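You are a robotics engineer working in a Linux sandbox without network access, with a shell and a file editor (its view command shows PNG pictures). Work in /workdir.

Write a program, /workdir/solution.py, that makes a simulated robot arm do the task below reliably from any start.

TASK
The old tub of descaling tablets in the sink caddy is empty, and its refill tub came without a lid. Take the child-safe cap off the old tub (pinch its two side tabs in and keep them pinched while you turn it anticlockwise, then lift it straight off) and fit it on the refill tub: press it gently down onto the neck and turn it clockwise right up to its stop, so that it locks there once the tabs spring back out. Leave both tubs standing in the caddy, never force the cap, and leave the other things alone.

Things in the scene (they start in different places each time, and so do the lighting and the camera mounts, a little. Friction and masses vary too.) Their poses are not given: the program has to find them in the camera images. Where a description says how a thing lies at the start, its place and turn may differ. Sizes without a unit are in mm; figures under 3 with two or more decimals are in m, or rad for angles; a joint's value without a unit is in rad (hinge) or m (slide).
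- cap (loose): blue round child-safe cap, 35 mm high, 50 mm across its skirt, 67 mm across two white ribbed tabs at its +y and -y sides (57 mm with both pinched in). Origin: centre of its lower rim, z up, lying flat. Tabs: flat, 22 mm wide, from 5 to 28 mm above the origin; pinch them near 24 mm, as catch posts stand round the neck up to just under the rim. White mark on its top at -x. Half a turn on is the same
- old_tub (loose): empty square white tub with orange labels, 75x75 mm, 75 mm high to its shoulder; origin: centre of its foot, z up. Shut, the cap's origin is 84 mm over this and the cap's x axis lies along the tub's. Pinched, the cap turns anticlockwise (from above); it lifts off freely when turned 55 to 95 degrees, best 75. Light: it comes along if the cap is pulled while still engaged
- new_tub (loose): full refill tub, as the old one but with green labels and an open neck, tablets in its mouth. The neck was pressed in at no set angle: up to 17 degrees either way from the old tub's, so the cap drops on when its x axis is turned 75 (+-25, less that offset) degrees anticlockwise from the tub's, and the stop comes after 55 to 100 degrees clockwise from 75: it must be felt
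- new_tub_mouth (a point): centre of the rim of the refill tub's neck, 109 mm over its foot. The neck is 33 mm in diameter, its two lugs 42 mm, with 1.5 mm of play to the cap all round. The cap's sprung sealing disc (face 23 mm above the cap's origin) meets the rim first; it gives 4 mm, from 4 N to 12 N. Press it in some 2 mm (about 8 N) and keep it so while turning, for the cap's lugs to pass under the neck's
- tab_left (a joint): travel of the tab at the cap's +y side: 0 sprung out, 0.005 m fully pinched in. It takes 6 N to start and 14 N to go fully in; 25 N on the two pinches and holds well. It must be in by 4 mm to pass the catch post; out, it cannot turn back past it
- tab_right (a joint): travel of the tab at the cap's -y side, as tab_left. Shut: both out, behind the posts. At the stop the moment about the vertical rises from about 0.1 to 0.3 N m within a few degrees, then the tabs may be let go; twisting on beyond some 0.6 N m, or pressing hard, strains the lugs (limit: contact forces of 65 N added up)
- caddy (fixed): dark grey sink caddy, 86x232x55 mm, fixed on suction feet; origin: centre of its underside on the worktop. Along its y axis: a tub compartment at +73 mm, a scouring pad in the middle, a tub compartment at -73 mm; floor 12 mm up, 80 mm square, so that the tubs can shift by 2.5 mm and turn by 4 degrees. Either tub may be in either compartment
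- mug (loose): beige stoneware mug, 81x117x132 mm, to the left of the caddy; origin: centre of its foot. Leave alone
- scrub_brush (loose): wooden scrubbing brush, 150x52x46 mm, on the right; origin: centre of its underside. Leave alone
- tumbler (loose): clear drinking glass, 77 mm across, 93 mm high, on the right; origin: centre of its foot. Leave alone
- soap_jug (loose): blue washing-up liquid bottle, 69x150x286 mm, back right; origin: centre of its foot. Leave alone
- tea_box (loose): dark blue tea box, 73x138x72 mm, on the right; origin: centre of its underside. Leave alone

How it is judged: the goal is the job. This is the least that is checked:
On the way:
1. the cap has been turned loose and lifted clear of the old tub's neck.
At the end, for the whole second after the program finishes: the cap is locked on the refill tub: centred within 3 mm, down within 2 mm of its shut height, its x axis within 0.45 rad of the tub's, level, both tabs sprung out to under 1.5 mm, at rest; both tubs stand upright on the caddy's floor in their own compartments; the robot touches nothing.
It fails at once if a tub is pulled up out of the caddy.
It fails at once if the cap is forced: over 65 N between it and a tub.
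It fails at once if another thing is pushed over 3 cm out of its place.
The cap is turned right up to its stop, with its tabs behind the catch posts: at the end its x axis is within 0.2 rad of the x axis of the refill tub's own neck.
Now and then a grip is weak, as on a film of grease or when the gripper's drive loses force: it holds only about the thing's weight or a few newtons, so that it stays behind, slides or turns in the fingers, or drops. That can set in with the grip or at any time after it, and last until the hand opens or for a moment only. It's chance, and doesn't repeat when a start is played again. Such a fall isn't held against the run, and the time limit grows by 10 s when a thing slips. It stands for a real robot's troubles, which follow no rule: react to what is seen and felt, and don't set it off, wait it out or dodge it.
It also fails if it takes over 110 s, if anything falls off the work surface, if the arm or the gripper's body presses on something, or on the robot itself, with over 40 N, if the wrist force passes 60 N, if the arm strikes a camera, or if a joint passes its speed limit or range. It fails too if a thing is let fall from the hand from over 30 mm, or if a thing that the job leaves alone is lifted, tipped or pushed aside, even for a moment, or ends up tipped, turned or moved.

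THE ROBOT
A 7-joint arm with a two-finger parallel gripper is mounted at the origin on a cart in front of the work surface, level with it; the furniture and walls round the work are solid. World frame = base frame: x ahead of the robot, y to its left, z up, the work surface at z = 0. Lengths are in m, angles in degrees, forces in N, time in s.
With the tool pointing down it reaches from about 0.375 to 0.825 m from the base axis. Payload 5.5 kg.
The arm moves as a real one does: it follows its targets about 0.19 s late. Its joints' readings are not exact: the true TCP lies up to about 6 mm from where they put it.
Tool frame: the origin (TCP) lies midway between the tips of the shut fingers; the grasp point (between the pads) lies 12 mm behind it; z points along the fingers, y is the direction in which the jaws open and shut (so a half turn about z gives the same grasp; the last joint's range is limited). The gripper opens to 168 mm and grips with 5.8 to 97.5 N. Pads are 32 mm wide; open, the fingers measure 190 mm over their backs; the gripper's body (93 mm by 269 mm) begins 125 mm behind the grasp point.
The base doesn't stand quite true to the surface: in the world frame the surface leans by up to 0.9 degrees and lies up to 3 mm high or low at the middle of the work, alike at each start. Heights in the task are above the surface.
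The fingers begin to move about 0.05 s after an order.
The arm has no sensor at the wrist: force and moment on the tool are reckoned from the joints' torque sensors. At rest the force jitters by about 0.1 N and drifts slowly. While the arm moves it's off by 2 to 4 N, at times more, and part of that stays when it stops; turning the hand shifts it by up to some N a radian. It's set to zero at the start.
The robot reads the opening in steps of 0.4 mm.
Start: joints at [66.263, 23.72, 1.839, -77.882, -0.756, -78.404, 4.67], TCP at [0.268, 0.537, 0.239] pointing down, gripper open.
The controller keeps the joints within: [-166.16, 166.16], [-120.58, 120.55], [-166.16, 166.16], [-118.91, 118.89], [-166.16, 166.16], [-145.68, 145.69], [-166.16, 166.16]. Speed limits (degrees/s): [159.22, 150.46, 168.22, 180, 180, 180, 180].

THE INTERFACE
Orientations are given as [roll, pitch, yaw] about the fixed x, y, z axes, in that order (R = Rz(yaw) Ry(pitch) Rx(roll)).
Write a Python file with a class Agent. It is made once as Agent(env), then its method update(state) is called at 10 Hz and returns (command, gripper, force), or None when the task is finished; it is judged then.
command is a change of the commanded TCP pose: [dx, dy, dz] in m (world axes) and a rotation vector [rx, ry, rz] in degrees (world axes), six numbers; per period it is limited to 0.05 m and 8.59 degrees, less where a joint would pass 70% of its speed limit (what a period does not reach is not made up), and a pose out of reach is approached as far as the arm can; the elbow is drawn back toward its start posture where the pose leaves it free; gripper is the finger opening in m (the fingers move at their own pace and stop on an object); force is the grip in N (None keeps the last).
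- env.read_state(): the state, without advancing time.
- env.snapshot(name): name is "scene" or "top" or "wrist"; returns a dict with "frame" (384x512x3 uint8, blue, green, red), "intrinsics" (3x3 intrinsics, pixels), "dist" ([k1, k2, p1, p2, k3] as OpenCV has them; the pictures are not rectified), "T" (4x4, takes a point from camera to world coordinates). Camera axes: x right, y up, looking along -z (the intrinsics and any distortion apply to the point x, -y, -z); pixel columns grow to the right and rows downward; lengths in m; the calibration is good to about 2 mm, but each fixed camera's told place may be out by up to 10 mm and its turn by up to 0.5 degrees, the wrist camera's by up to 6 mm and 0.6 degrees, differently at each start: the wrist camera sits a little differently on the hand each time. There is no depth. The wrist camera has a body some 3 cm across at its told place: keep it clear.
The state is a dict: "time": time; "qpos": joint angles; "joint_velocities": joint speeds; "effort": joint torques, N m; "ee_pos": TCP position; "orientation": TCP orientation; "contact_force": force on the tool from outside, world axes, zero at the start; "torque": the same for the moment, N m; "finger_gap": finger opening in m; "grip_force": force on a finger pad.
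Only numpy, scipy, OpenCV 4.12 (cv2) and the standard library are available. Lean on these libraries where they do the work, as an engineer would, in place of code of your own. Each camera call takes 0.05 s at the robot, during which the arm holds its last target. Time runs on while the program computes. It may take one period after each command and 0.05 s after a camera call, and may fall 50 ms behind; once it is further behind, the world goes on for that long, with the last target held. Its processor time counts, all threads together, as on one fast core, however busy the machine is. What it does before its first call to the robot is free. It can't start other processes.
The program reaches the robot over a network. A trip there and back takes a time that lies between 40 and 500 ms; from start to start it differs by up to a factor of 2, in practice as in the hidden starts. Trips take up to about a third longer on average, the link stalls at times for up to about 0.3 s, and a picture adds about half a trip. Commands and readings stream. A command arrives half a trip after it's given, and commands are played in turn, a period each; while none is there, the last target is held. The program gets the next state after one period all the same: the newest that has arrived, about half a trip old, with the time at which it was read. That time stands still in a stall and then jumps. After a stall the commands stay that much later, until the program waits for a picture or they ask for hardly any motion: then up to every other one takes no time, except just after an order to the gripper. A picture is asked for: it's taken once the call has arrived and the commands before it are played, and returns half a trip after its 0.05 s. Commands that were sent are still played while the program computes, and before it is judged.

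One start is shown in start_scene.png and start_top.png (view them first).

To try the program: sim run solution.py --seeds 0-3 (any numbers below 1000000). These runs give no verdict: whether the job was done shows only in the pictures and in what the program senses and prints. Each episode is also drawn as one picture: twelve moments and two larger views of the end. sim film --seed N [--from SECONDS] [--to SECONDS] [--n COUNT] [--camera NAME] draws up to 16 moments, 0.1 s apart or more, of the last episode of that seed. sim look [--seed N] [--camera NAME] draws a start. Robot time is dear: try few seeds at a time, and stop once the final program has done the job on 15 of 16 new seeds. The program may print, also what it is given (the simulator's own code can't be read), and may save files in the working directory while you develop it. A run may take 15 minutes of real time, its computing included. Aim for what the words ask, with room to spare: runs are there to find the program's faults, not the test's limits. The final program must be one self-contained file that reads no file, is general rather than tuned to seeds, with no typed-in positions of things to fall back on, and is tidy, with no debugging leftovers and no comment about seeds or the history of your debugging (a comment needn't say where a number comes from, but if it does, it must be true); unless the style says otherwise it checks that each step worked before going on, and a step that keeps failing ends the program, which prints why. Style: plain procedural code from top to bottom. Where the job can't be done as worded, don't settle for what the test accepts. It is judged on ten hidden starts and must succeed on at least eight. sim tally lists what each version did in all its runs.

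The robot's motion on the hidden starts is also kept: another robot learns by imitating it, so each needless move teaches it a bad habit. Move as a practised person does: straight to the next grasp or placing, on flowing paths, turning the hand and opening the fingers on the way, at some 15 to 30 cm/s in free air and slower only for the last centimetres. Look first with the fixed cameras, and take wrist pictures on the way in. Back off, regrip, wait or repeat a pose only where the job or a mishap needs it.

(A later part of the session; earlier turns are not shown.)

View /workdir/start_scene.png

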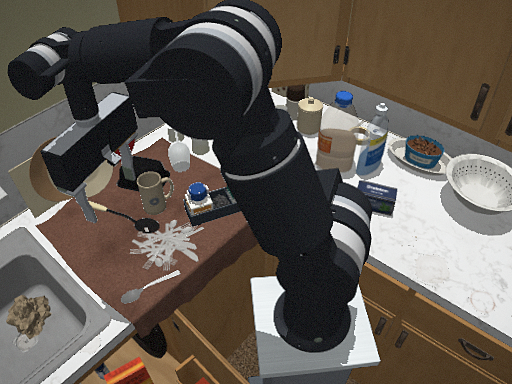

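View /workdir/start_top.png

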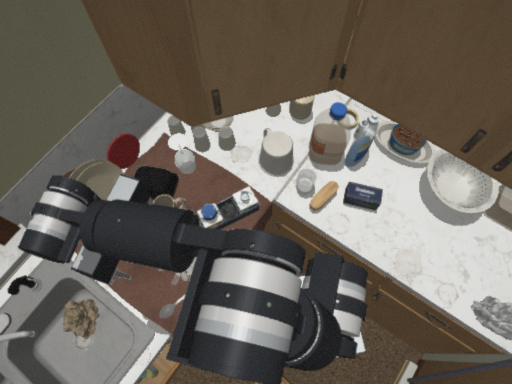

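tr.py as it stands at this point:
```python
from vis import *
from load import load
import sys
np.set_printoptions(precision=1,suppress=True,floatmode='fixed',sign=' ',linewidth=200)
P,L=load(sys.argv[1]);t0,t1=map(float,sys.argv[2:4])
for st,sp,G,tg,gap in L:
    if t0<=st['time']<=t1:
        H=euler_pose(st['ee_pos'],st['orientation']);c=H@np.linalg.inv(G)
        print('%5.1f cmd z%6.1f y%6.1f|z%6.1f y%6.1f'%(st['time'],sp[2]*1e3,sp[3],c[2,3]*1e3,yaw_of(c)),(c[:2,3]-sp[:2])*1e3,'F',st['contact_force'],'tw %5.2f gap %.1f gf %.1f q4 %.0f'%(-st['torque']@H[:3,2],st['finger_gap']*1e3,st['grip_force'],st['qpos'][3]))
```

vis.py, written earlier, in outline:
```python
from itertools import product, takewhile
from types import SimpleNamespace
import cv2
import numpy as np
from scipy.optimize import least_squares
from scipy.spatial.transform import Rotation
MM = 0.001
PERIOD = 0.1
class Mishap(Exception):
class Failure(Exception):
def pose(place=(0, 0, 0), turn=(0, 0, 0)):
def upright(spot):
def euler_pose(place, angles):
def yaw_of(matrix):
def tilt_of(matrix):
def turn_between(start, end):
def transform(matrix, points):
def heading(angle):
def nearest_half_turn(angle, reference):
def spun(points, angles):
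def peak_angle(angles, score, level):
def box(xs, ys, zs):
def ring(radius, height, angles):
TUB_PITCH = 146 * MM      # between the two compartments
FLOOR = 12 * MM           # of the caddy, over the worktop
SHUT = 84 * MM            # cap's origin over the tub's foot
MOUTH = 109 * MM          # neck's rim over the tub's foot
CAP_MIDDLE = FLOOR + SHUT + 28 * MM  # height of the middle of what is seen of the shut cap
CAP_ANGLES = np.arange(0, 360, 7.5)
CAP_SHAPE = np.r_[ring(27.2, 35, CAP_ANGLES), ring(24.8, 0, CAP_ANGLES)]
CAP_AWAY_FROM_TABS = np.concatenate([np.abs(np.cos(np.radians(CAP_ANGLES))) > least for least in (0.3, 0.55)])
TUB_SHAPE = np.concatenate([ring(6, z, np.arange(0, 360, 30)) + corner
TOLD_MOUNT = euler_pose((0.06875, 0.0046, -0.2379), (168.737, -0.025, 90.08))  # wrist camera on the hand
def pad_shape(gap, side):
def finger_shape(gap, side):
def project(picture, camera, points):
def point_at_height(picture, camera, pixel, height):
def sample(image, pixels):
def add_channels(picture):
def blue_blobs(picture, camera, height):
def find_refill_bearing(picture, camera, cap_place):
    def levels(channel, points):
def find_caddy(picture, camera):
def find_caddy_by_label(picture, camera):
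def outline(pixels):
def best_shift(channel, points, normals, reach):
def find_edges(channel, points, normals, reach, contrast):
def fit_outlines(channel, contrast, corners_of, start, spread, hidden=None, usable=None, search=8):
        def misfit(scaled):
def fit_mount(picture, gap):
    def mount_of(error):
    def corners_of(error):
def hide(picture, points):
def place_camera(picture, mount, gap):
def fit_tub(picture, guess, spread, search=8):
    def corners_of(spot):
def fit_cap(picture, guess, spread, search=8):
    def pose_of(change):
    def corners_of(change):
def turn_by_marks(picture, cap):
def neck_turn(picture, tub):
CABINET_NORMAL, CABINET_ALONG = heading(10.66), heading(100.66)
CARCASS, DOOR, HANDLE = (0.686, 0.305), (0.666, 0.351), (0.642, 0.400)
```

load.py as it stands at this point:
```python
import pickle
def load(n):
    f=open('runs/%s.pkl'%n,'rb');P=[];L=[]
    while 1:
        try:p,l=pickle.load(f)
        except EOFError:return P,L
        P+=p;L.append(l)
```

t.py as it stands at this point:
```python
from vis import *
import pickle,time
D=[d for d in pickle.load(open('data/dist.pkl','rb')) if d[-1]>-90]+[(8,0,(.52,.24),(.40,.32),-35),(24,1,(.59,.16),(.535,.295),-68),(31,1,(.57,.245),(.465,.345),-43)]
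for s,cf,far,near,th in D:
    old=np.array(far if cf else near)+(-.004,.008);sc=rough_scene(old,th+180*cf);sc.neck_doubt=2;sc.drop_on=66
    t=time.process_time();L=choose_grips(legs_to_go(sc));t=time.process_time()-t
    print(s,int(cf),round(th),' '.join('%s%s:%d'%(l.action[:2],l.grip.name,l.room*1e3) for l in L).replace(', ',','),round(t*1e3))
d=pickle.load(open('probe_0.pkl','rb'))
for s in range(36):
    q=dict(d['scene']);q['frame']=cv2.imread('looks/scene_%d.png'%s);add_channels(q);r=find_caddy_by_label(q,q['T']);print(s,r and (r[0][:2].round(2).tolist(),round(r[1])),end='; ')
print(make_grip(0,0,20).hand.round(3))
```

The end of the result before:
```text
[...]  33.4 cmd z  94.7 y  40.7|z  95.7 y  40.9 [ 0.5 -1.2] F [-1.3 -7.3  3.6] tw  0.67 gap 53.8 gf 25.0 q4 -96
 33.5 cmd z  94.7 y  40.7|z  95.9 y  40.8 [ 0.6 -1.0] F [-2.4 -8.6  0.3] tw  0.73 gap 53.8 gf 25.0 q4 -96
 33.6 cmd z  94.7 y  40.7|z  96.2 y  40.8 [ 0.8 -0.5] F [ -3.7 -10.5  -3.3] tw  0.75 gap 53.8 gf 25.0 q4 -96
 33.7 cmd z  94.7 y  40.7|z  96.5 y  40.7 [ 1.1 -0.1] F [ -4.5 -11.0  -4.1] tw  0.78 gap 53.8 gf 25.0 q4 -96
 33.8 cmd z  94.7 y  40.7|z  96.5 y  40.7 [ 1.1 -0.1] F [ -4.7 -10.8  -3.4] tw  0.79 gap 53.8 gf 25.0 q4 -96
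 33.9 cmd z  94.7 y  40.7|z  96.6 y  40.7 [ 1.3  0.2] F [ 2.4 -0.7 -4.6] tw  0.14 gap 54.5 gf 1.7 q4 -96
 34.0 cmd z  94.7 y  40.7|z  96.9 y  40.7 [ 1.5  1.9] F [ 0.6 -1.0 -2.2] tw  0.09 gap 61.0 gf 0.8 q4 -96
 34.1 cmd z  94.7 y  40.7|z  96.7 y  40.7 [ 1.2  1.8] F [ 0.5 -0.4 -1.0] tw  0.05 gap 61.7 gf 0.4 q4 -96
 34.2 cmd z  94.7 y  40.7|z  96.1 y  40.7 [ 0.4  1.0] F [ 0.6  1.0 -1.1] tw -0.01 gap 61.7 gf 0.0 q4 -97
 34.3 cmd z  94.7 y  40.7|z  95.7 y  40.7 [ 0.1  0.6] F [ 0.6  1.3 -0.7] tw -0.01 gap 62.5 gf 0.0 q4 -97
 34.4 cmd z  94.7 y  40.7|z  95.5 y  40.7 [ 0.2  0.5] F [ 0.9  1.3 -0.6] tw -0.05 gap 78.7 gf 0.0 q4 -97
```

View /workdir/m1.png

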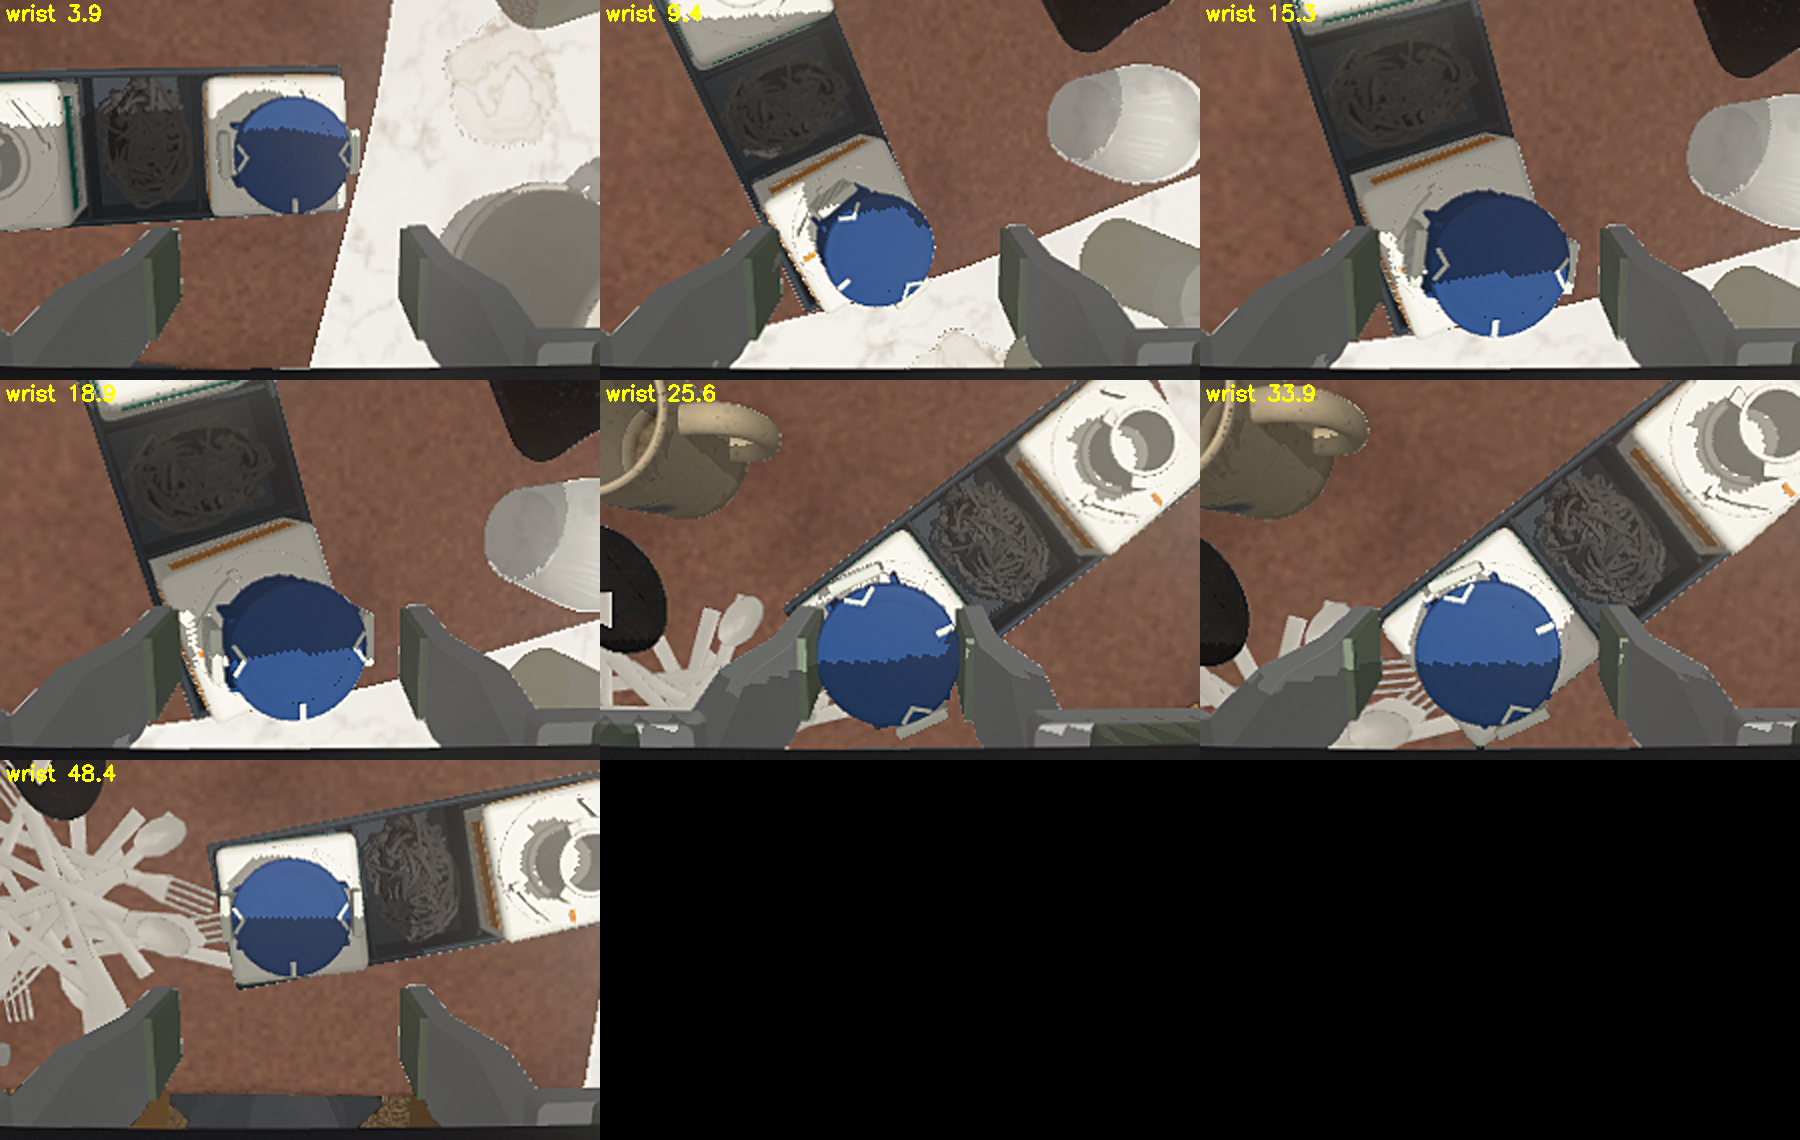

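```bash
cd /workdir; for a in "1 5.5 8.8" "5 5.3 8.6" "8 5.3 8.6" "9 4.8 7.6" "4 27 36"; do echo $a; python3 tr.py $a | awk 'NR%2==0'; done; cat > t.py <<'E'
from vis import *
from load import load
for n in range(10):
    P,L=load(n);r=[]
    for st,*_ in L:
        H=euler_pose(st['ee_pos'],st['orientation']);r.append((st['qpos'][3],np.linalg.norm(transform(H,WRIST)-SHOULDER),st['qpos'][2],st['qpos'][6]))
    r=np.array(r);print(n,r[r[:,0].argmin()].round(3),r[r[:,1].argmin()].round(3),r[:,3].min().round(),r[:,3].max().round())
E
python3 t.py
```

```text
1 5.5 8.8
  5.7 cmd z  93.6 y  35.0|z  94.3 y  35.1 [ 0.3  0.5] F [ 0.7 -1.2  0.1] tw -0.01 gap 74.7 gf 0.0 q4 -96
  5.9 cmd z  93.6 y  35.5|z  94.2 y  35.2 [ 0.6  0.2] F [-0.8 -1.2  7.9] tw  0.01 gap 61.4 gf 25.2 q4 -96
  6.1 cmd z  93.6 y  39.1|z  93.9 y  35.2 [ 0.7  0.0] F [-0.6 -1.2  9.3] tw  0.01 gap 61.4 gf 25.2 q4 -96
  6.3 cmd z  93.6 y  46.0|z  93.6 y  35.2 [ 0.7  0.0] F [-0.6 -1.0  9.8] tw -0.01 gap 61.4 gf 25.2 q4 -96
  6.5 cmd z  93.6 y  55.4|z  92.7 y  35.7 [ 0.7 -0.2] F [-0.7  0.5 15.1] tw -0.04 gap 61.4 gf 25.9 q4 -96
  6.7 cmd z  93.6 y  66.2|z  92.7 y  39.1 [ 1.0 -0.6] F [ 0.2 -0.1 15.1] tw -0.06 gap 61.4 gf 25.8 q4 -98
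  6.9 cmd z  93.6 y  77.4|z  92.8 y  45.6 [ 1.1 -0.6] F [-0.9  0.9 14.3] tw -0.04 gap 61.4 gf 25.8 q4 -101
  7.1 cmd z  93.6 y  87.6|z  92.9 y  54.7 [ 1.0 -0.3] F [-1.3  0.3 14.7] tw -0.01 gap 61.4 gf 25.8 q4 -105
  7.3 cmd z  93.6 y  95.9|z  93.0 y  65.3 [ 0.9  0.2] F [-0.1  1.3 15.4] tw -0.11 gap 61.4 gf 25.9 q4 -109
  7.5 cmd z  93.6 y 101.2|z  93.3 y  76.5 [ 1.2 -0.1] F [-0.0 -0.5 11.5] tw -0.02 gap 61.4 gf 25.6 q4 -112
  7.7 cmd z  93.6 y 103.0|z  93.4 y  86.7 [ 1.1 -0.1] F [  0.1   1.6  10.7] tw -0.10 gap 61.4 gf 25.5 q4 -115
  7.9 cmd z  93.6 y 103.0|z  93.6 y  94.9 [ 1.3 -0.3] F [-0.5  1.8 10.1] tw -0.10 gap 61.4 gf 25.4 q4 -116
  8.1 cmd z  96.7 y 103.0|z  93.7 y 100.4 [ 1.8 -0.7] F [-1.6  1.8  9.6] tw -0.08 gap 61.4 gf 25.3 q4 -116
  8.3 cmd z 104.7 y 103.0|z  93.4 y 102.7 [ 1.6 -0.4] F [-0.8 -1.1 15.2] tw -0.07 gap 61.4 gf 25.9 q4 -116
  8.5 cmd z 114.6 y 103.0|z  93.4 y 103.1 [ 1.0  0.0] F [-1.1  1.8 12.6] tw -0.01 gap 61.4 gf 25.5 q4 -116
  8.7 cmd z 122.6 y 103.0|z  95.2 y 103.2 [ 1.1  0.1] F [-1.3  1.0  6.4] tw -0.01 gap 61.4 gf 25.2 q4 -116
5 5.3 8.6
  5.4 cmd z  93.6 y  20.6|z  98.7 y  20.7 [-3.2  3.9] F [-2.2 -0.2  2.1] tw -0.10 gap 89.9 gf 0.0 q4 -107
  5.6 cmd z  93.6 y  20.6|z  94.7 y  20.7 [-0.4  1.6] F [-2.5 -0.3  1.7] tw -0.15 gap 89.9 gf 0.0 q4 -107
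  5.8 cmd z  93.6 y  20.6|z  95.3 y  20.6 [ 0.8  0.3] F [-2.3 -0.5  1.8] tw -0.14 gap 74.7 gf 0.0 q4 -107
  6.0 cmd z  93.6 y  21.1|z  95.2 y  20.6 [ 1.0 -0.3] F [-4.1  1.5  8.7] tw -0.11 gap 59.9 gf 24.4 q4 -107
  6.2 cmd z  93.6 y  24.7|z  95.3 y  20.6 [ 1.2 -0.6] F [-3.4  1.7  8.4] tw -0.07 gap 59.9 gf 24.4 q4 -107
  6.4 cmd z  93.6 y  31.6|z  95.3 y  20.6 [ 1.4 -0.9] F [-3.1  1.8  8.6] tw -0.07 gap 59.9 gf 24.4 q4 -107
  6.6 cmd z  93.6 y  41.1|z  95.1 y  20.6 [ 1.4 -1.0] F [-3.0  1.5  9.6] tw -0.09 gap 59.9 gf 24.5 q4 -107
  6.8 cmd z  93.6 y  52.3|z  93.4 y  22.6 [ 1.0 -0.7] F [-0.6 -1.0 13.1] tw  0.02 gap 59.9 gf 24.6 q4 -108
  7.0 cmd z  93.9 y  64.0|z  93.3 y  27.4 [ 0.9 -0.5] F [-1.5 -1.3 16.8] tw  0.01 gap 59.9 gf 24.8 q4 -110
  7.2 cmd z  94.0 y  75.2|z  93.5 y  35.8 [ 1.2 -0.6] F [-2.8 -1.0 19.6] tw -0.03 gap 59.9 gf 24.9 q4 -112
  7.4 cmd z  94.2 y  84.7|z  93.7 y  45.9 [ 1.2 -0.1] F [-1.6 -0.6 22.8] tw  0.08 gap 59.9 gf 25.0 q4 -114
  7.6 cmd z  94.5 y  91.6|z  94.0 y  57.2 [ 1.4 -0.0] F [-2.8 -1.6 21.1] tw  0.01 gap 59.9 gf 25.0 q4 -116
  7.8 cmd z  94.6 y  95.2|z  93.8 y  68.1 [ 2.5 -0.6] F [-6.0  3.5 33.2] tw  0.05 gap 59.9 gf 25.7 q4 -116
  8.0 cmd z  94.7 y  95.6|z  94.3 y  78.8 [ 2.2 -1.9] F [-1.0  3.2 15.4] tw -0.03 gap 59.9 gf 24.8 q4 -114
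  8.2 cmd z  94.7 y  95.6|z  95.1 y  87.1 [ 1.9 -2.7] F [-0.3  4.6 10.9] tw  0.05 gap 59.9 gf 24.6 q4 -113
  8.4 cmd z  94.7 y  95.6|z  94.8 y  92.7 [ 1.8 -2.3] F [  0.2   4.3  11.2] tw  0.03 gap 59.9 gf 24.6 q4 -111
8 5.3 8.6
  5.4 cmd z  93.9 y  12.4|z  94.8 y  12.4 [ 0.5  0.6] F [-2.9 -1.5  5.0] tw -0.04 gap 62.8 gf 11.8 q4 -107
  5.6 cmd z  93.9 y  12.9|z  94.8 y  12.4 [ 0.5  0.2] F [-1.6 -1.9  5.1] tw  0.05 gap 59.9 gf 24.1 q4 -107
  5.8 cmd z  93.9 y  16.5|z  94.8 y  12.4 [ 0.5  0.1] F [-2.2 -0.2  6.7] tw  0.03 gap 59.9 gf 24.2 q4 -107
  6.0 cmd z  93.9 y  23.4|z  94.8 y  12.4 [ 0.5 -0.0] F [-2.4  1.1  8.2] tw  0.03 gap 59.9 gf 24.3 q4 -107
  6.2 cmd z  93.9 y  32.9|z  93.1 y  13.7 [ 0.4 -0.1] F [-1.4 -0.7 13.6] tw -0.01 gap 59.9 gf 24.6 q4 -108
  6.4 cmd z  94.1 y  44.0|z  92.9 y  18.1 [ 0.4 -0.1] F [-2.6 -0.1 17.8] tw  0.05 gap 59.9 gf 24.7 q4 -109
  6.6 cmd z  94.4 y  55.8|z  93.1 y  25.6 [ 0.5  0.0] F [-3.8  0.9 15.8] tw  0.04 gap 59.9 gf 24.7 q4 -112
  6.8 cmd z  94.6 y  66.9|z  93.2 y  35.5 [ 0.5  0.2] F [-1.8 -1.1 19.8] tw  0.08 gap 59.9 gf 24.8 q4 -115
  7.0 cmd z  94.9 y  76.4|z  93.4 y  46.7 [ 0.1  0.5] F [-2.2  0.4 20.2] tw  0.12 gap 59.9 gf 24.8 q4 -117
  7.2 cmd z  95.1 y  83.3|z  93.7 y  58.1 [ 0.6  0.1] F [-3.8  0.6 15.7] tw  0.07 gap 59.9 gf 24.7 q4 -117
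  7.4 cmd z  95.3 y  86.9|z  93.6 y  68.7 [ 1.7 -0.9] F [-1.3  1.9 25.3] tw  0.14 gap 59.9 gf 25.0 q4 -117
  7.6 cmd z  96.2 y  87.4|z  94.2 y  77.4 [ 1.4 -1.9] F [  1.0   5.7  11.4] tw  0.05 gap 59.9 gf 24.5 q4 -116
  7.8 cmd z 102.1 y  87.4|z  95.3 y  83.6 [ 1.3 -1.9] F [-0.2  6.1  9.3] tw  0.07 gap 59.9 gf 24.4 q4 -115
  8.0 cmd z 111.5 y  87.4|z  95.2 y  86.6 [ 1.3 -1.4] F [ 0.6 -1.0 10.0] tw  0.07 gap 59.9 gf 24.6 q4 -114
  8.2 cmd z 120.9 y  87.4|z  96.6 y  87.2 [ 0.6 -0.7] F [ 0.3  2.2  6.8] tw  0.08 gap 59.9 gf 24.4 q4 -113
  8.4 cmd z 126.6 y  87.2|z 100.2 y  87.4 [-1.4 -3.1] F [ 0.4  0.3 -1.4] tw -0.01 gap 59.9 gf 24.1 q4 -113
9 4.8 7.6
  4.9 cmd z  94.8 y  43.6|z  95.4 y  43.2 [ 0.5  0.2] F [ 1.9 -2.5  8.5] tw -0.08 gap 58.8 gf 24.5 q4 -86
  5.1 cmd z  94.8 y  47.2|z  95.2 y  43.3 [ 0.3  0.5] F [ 2.5 -3.9 10.7] tw -0.05 gap 58.8 gf 24.6 q4 -86
  5.3 cmd z  94.8 y  54.1|z  95.0 y  43.4 [-0.1  1.0] F [ 3.1 -4.6 11.3] tw -0.04 gap 58.8 gf 24.7 q4 -86
  5.5 cmd z  94.8 y  63.6|z  93.9 y  44.1 [-0.5  0.8] F [ 4.5 -5.5 12.8] tw  0.05 gap 58.8 gf 24.7 q4 -86
  5.7 cmd z  94.8 y  74.7|z  93.6 y  47.6 [-0.4  1.1] F [ 5.0 -3.8 12.2] tw -0.14 gap 58.8 gf 24.5 q4 -87
  5.9 cmd z  94.8 y  86.5|z  93.7 y  54.3 [-0.2  1.6] F [ 6.0 -4.2 11.9] tw  0.03 gap 58.5 gf 24.4 q4 -89
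  6.1 cmd z  94.8 y  97.6|z  93.8 y  63.5 [-0.3  1.8] F [ 6.6 -4.1 12.2] tw  0.01 gap 58.5 gf 24.3 q4 -92
  6.3 cmd z  94.8 y 107.1|z  93.8 y  74.4 [-0.8  1.9] F [ 3.4 -3.7 14.2] tw -0.04 gap 58.8 gf 24.6 q4 -95
  6.5 cmd z  94.8 y 114.0|z  94.1 y  86.1 [-0.5  1.7] F [ 0.5 -1.2 10.4] tw -0.04 gap 58.8 gf 24.7 q4 -98
  6.7 cmd z  94.8 y 117.7|z  94.2 y  97.2 [-0.5  1.7] F [  0.2   0.1  10.6] tw -0.21 gap 58.8 gf 24.7 q4 -100
  6.9 cmd z  94.8 y 118.1|z  94.3 y 106.6 [-0.4  1.8] F [-0.3 -0.9  9.8] tw -0.08 gap 58.8 gf 24.7 q4 -102
  7.1 cmd z  94.8 y 118.1|z  94.3 y 113.5 [-0.2  1.8] F [-1.3 -0.9  9.4] tw -0.09 gap 58.8 gf 24.7 q4 -102
  7.3 cmd z  94.8 y 118.1|z  94.3 y 117.3 [-0.1  2.0] F [ 1.0 -3.2 10.3] tw -0.04 gap 59.6 gf 14.0 q4 -102
  7.5 cmd z  94.8 y 118.1|z  93.9 y 118.3 [-0.9  1.6] F [ 1.2 -0.7  9.2] tw -0.05 gap 65.3 gf 9.3 q4 -102
4 27 36
 27.1 cmd z  95.7 y 121.0|z  96.2 y 121.1 [ 0.6 -0.3] F [ 0.0 -0.4 -1.9] tw  0.02 gap 81.2 gf 0.0 q4 -108
 27.3 cmd z  95.7 y 121.0|z  96.5 y 121.1 [ 0.7  0.3] F [-0.4 -1.9  1.6] tw  0.04 gap 59.2 gf 24.4 q4 -108
 27.5 cmd z  95.7 y 121.0|z  96.5 y 121.1 [ 0.6  0.3] F [ 0.1 -1.5  1.4] tw  0.04 gap 59.2 gf 24.4 q4 -108
 27.7 cmd z  95.7 y 121.0|z  96.4 y 121.1 [ 0.4  0.4] F [ 0.7 -1.5  1.6] tw  0.04 gap 59.2 gf 24.4 q4 -108
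 27.9 cmd z  95.7 y 121.0|z  96.4 y 121.1 [ 0.4  0.4] F [ 0.8 -1.3  1.7] tw  0.05 gap 59.2 gf 24.4 q4 -108
 28.1 cmd z  95.7 y 121.0|z  96.3 y 121.1 [ 0.3  0.4] F [ 1.0 -1.0  1.8] tw  0.06 gap 59.2 gf 24.4 q4 -107
 28.3 cmd z  94.7 y 121.0|z  96.3 y 121.1 [ 0.2  0.3] F [ 1.1 -0.8  1.8] tw  0.05 gap 59.2 gf 24.4 q4 -107
 28.5 cmd z  94.7 y 121.0|z  96.3 y 121.1 [ 0.2  0.3] F [ 1.2 -0.6  1.8] tw  0.05 gap 59.2 gf 24.4 q4 -107
 28.7 cmd z  94.7 y 121.0|z  96.3 y 121.1 [ 0.2  0.3] F [ 1.1 -0.4  1.8] tw  0.05 gap 59.2 gf 24.4 q4 -107
 28.9 cmd z  94.7 y 121.0|z  95.7 y 121.1 [-0.1  0.1] F [ 2.3  0.5  3.1] tw  0.04 gap 59.2 gf 24.4 q4 -107
 29.1 cmd z  94.7 y 119.9|z  95.4 y 121.1 [-0.1  0.1] F [ 2.4  0.7  4.2] tw  0.03 gap 59.2 gf 24.4 q4 -107
 29.3 cmd z  94.7 y 116.5|z  95.4 y 121.1 [-0.1  0.1] F [ 2.0  0.5  4.2] tw  0.05 gap 59.2 gf 24.4 q4 -107
 29.5 cmd z  94.7 y 111.1|z  95.3 y 121.0 [-0.1  0.1] F [ 1.6  0.3  4.2] tw  0.05 gap 59.2 gf 24.4 q4 -107
 29.7 cmd z  94.7 y 104.0|z  95.3 y 120.2 [-0.3  0.2] F [ 1.8  0.5  4.6] tw  0.04 gap 59.2 gf 24.4 q4 -107
 29.9 cmd z  94.7 y  95.6|z  95.3 y 117.3 [-0.8  0.8] F [ 3.1  0.9  5.1] tw  0.05 gap 59.2 gf 24.4 q4 -106
 30.1 cmd z  94.7 y  86.4|z  95.1 y 112.4 [-0.7  1.0] F [ 0.2 -0.9  5.7] tw  0.04 gap 59.2 gf 24.4 q4 -106
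 30.3 cmd z  94.7 y  76.9|z  95.1 y 105.8 [-0.7  1.1] F [ 1.1 -1.0  4.2] tw  0.02 gap 59.2 gf 24.4 q4 -105
 30.5 cmd z  94.7 y  67.7|z  95.0 y  97.8 [-0.8  1.2] F [ 0.3 -1.6  3.3] tw  0.06 gap 59.2 gf 24.4 q4 -104
 30.7 cmd z  94.7 y  59.3|z  95.0 y  88.8 [-0.9  1.3] F [ 1.4 -0.3  4.0] tw  0.04 gap 59.2 gf 24.3 q4 -103
 30.9 cmd z  94.7 y  52.2|z  94.8 y  79.5 [-1.0  1.2] F [ 2.1 -1.2  2.9] tw  0.03 gap 59.2 gf 24.2 q4 -101
 31.1 cmd z  94.6 y  46.8|z  94.5 y  70.2 [-1.0  0.6] F [ 2.2 -0.8 -2.0] tw  0.06 gap 59.2 gf 24.0 q4 -99
 31.3 cmd z  94.4 y  43.4|z  94.4 y  61.7 [-0.9 -0.0] F [ 0.7 -0.3 -4.6] tw  0.05 gap 59.2 gf 23.8 q4 -97
 31.5 cmd z  94.3 y  42.3|z  94.3 y  54.3 [-0.8 -0.0] F [ 1.2  0.2 -6.0] tw  0.07 gap 59.2 gf 23.8 q4 -95
 31.7 cmd z  94.2 y  41.5|z  94.2 y  48.5 [-0.7 -0.1] F [ 0.8 -0.9 -4.3] tw  0.03 gap 59.2 gf 23.8 q4 -93
 31.9 cmd z  94.0 y  40.7|z  94.3 y  44.6 [-1.0  0.1] F [ 1.9 -1.5 -7.9] tw  0.03 gap 59.2 gf 23.7 q4 -92
 32.1 cmd z  93.9 y  39.9|z  94.4 y  42.6 [-0.9  0.4] F [ 2.5 -1.2 -5.6] tw  0.02 gap 59.2 gf 23.8 q4 -92
 32.3 cmd z  93.8 y  39.1|z  93.8 y  41.7 [-0.4  0.4] F [-2.0  1.2  4.8] tw -0.02 gap 59.2 gf 24.4 q4 -92
 32.5 cmd z  93.8 y  38.3|z  93.2 y  40.9 [-0.1 -0.0] F [-2.0  1.1  6.7] tw  0.00 gap 59.2 gf 24.6 q4 -92
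 32.7 cmd z  93.8 y  37.5|z  93.2 y  40.0 [-0.1 -0.2] F [-1.7  0.5  7.4] tw -0.00 gap 59.2 gf 24.6 q4 -92
 32.9 cmd z  93.8 y  36.8|z  93.1 y  39.2 [ 0.0 -0.3] F [-1.0  0.1  7.8] tw -0.02 gap 59.2 gf 24.6 q4 -92
 33.1 cmd z  93.8 y  36.4|z  93.1 y  38.4 [ 0.1 -0.3] F [-0.8  0.7  8.2] tw  0.02 gap 59.2 gf 24.6 q4 -92
 33.3 cmd z  93.8 y  35.9|z  93.1 y  37.7 [ 0.1 -0.2] F [-0.6  1.0  8.0] tw  0.04 gap 59.2 gf 24.6 q4 -92
 33.5 cmd z  93.8 y  35.4|z  93.1 y  37.0 [ 0.1 -0.1] F [-0.9  0.9  7.9] tw  0.03 gap 59.2 gf 24.6 q4 -92
 33.7 cmd z  93.8 y  35.0|z  93.1 y  36.5 [ 0.1  0.0] F [-1.1  1.5  7.6] tw  0.06 gap 59.2 gf 24.6 q4 -92
 33.9 cmd z  93.8 y  34.5|z  93.1 y  36.0 [ 0.0  0.1] F [-0.9  1.9  7.9] tw  0.07 gap 59.2 gf 24.7 q4 -92
 34.1 cmd z  93.8 y  34.1|z  93.1 y  35.6 [ 0.0  0.2] F [-1.0  2.2  7.9] tw  0.07 gap 59.2 gf 24.7 q4 -92
 34.3 cmd z  93.8 y  33.6|z  93.1 y  35.1 [ 0.0  0.3] F [-0.9  2.7  7.9] tw  0.07 gap 59.2 gf 24.7 q4 -92
 34.5 cmd z  93.8 y  33.1|z  93.1 y  34.7 [ 0.0  0.5] F [-0.9  3.0  8.0] tw  0.10 gap 59.2 gf 24.7 q4 -92
 34.7 cmd z  93.8 y  32.7|z  93.1 y  34.2 [ 0.1  0.5] F [-0.7  3.3  7.7] tw  0.10 gap 59.2 gf 24.7 q4 -91
 34.9 cmd z  93.8 y  32.2|z  93.1 y  33.8 [ 0.0  0.6] F [-0.6  3.5  7.8] tw  0.09 gap 59.2 gf 24.7 q4 -91
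 35.1 cmd z  93.8 y  31.8|z  93.1 y  33.3 [ 0.0  0.7] F [-0.9  3.6  7.9] tw  0.11 gap 59.2 gf 24.7 q4 -91
 35.3 cmd z  93.8 y  31.3|z  93.1 y  32.8 [ 0.0  0.8] F [-1.1  3.7  8.2] tw  0.16 gap 59.2 gf 24.7 q4 -91
 35.5 cmd z  93.8 y  31.1|z  93.1 y  32.4 [ 0.0  0.8] F [-1.3  3.7  8.6] tw  0.24 gap 59.2 gf 24.7 q4 -91
 35.7 cmd z  93.8 y  31.1|z  93.1 y  32.0 [ 0.1  0.8] F [-0.1  2.8  8.3] tw  0.26 gap 59.2 gf 24.7 q4 -91
 35.9 cmd z  93.8 y  31.1|z  93.1 y  31.5 [ 0.2  0.7] F [ 0.0  3.1  8.4] tw  0.35 gap 59.2 gf 24.7 q4 -91
0 [-109.35     0.514   -0.946  -57.281] [-108.746    0.5    -13.967   10.647] -90.0 11.0
1 [-116.081    0.48    -1.465  -68.873] [-114.355    0.475  -16.277  -43.033] -73.0 25.0
2 [-111.029    0.479  -15.906   -1.271] [-111.029    0.479  -15.906   -1.271] -62.0 76.0
3 [-1.01005e+02  5.66000e-01 -3.30000e-02 -5.94580e+01] [-99.468   0.559 -16.706  17.343] -60.0 75.0
4 [-110.088    0.495   -6.718  -16.835] [-108.82     0.48   -17.216  -35.009] -87.0 53.0
5 [-115.783    0.47    -3.312  -43.457] [-115.783    0.47    -3.312  -43.457] -101.0 26.0
6 [-116.587    0.471   -1.001  -82.991] [-116.562    0.471    0.932  -91.637] -119.0 25.0
7 [-111.233    0.483   -9.745  -14.696] [-111.018    0.473  -16.236  -17.223] -82.0 60.0
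8 [-117.259    0.461   -2.496  -46.115] [-117.259    0.461   -2.496  -46.115] -90.0 58.0
9 [-116.107    0.481    6.316   -5.439] [-112.711    0.476  -17.326   17.33 ] -71.0 81.0
```

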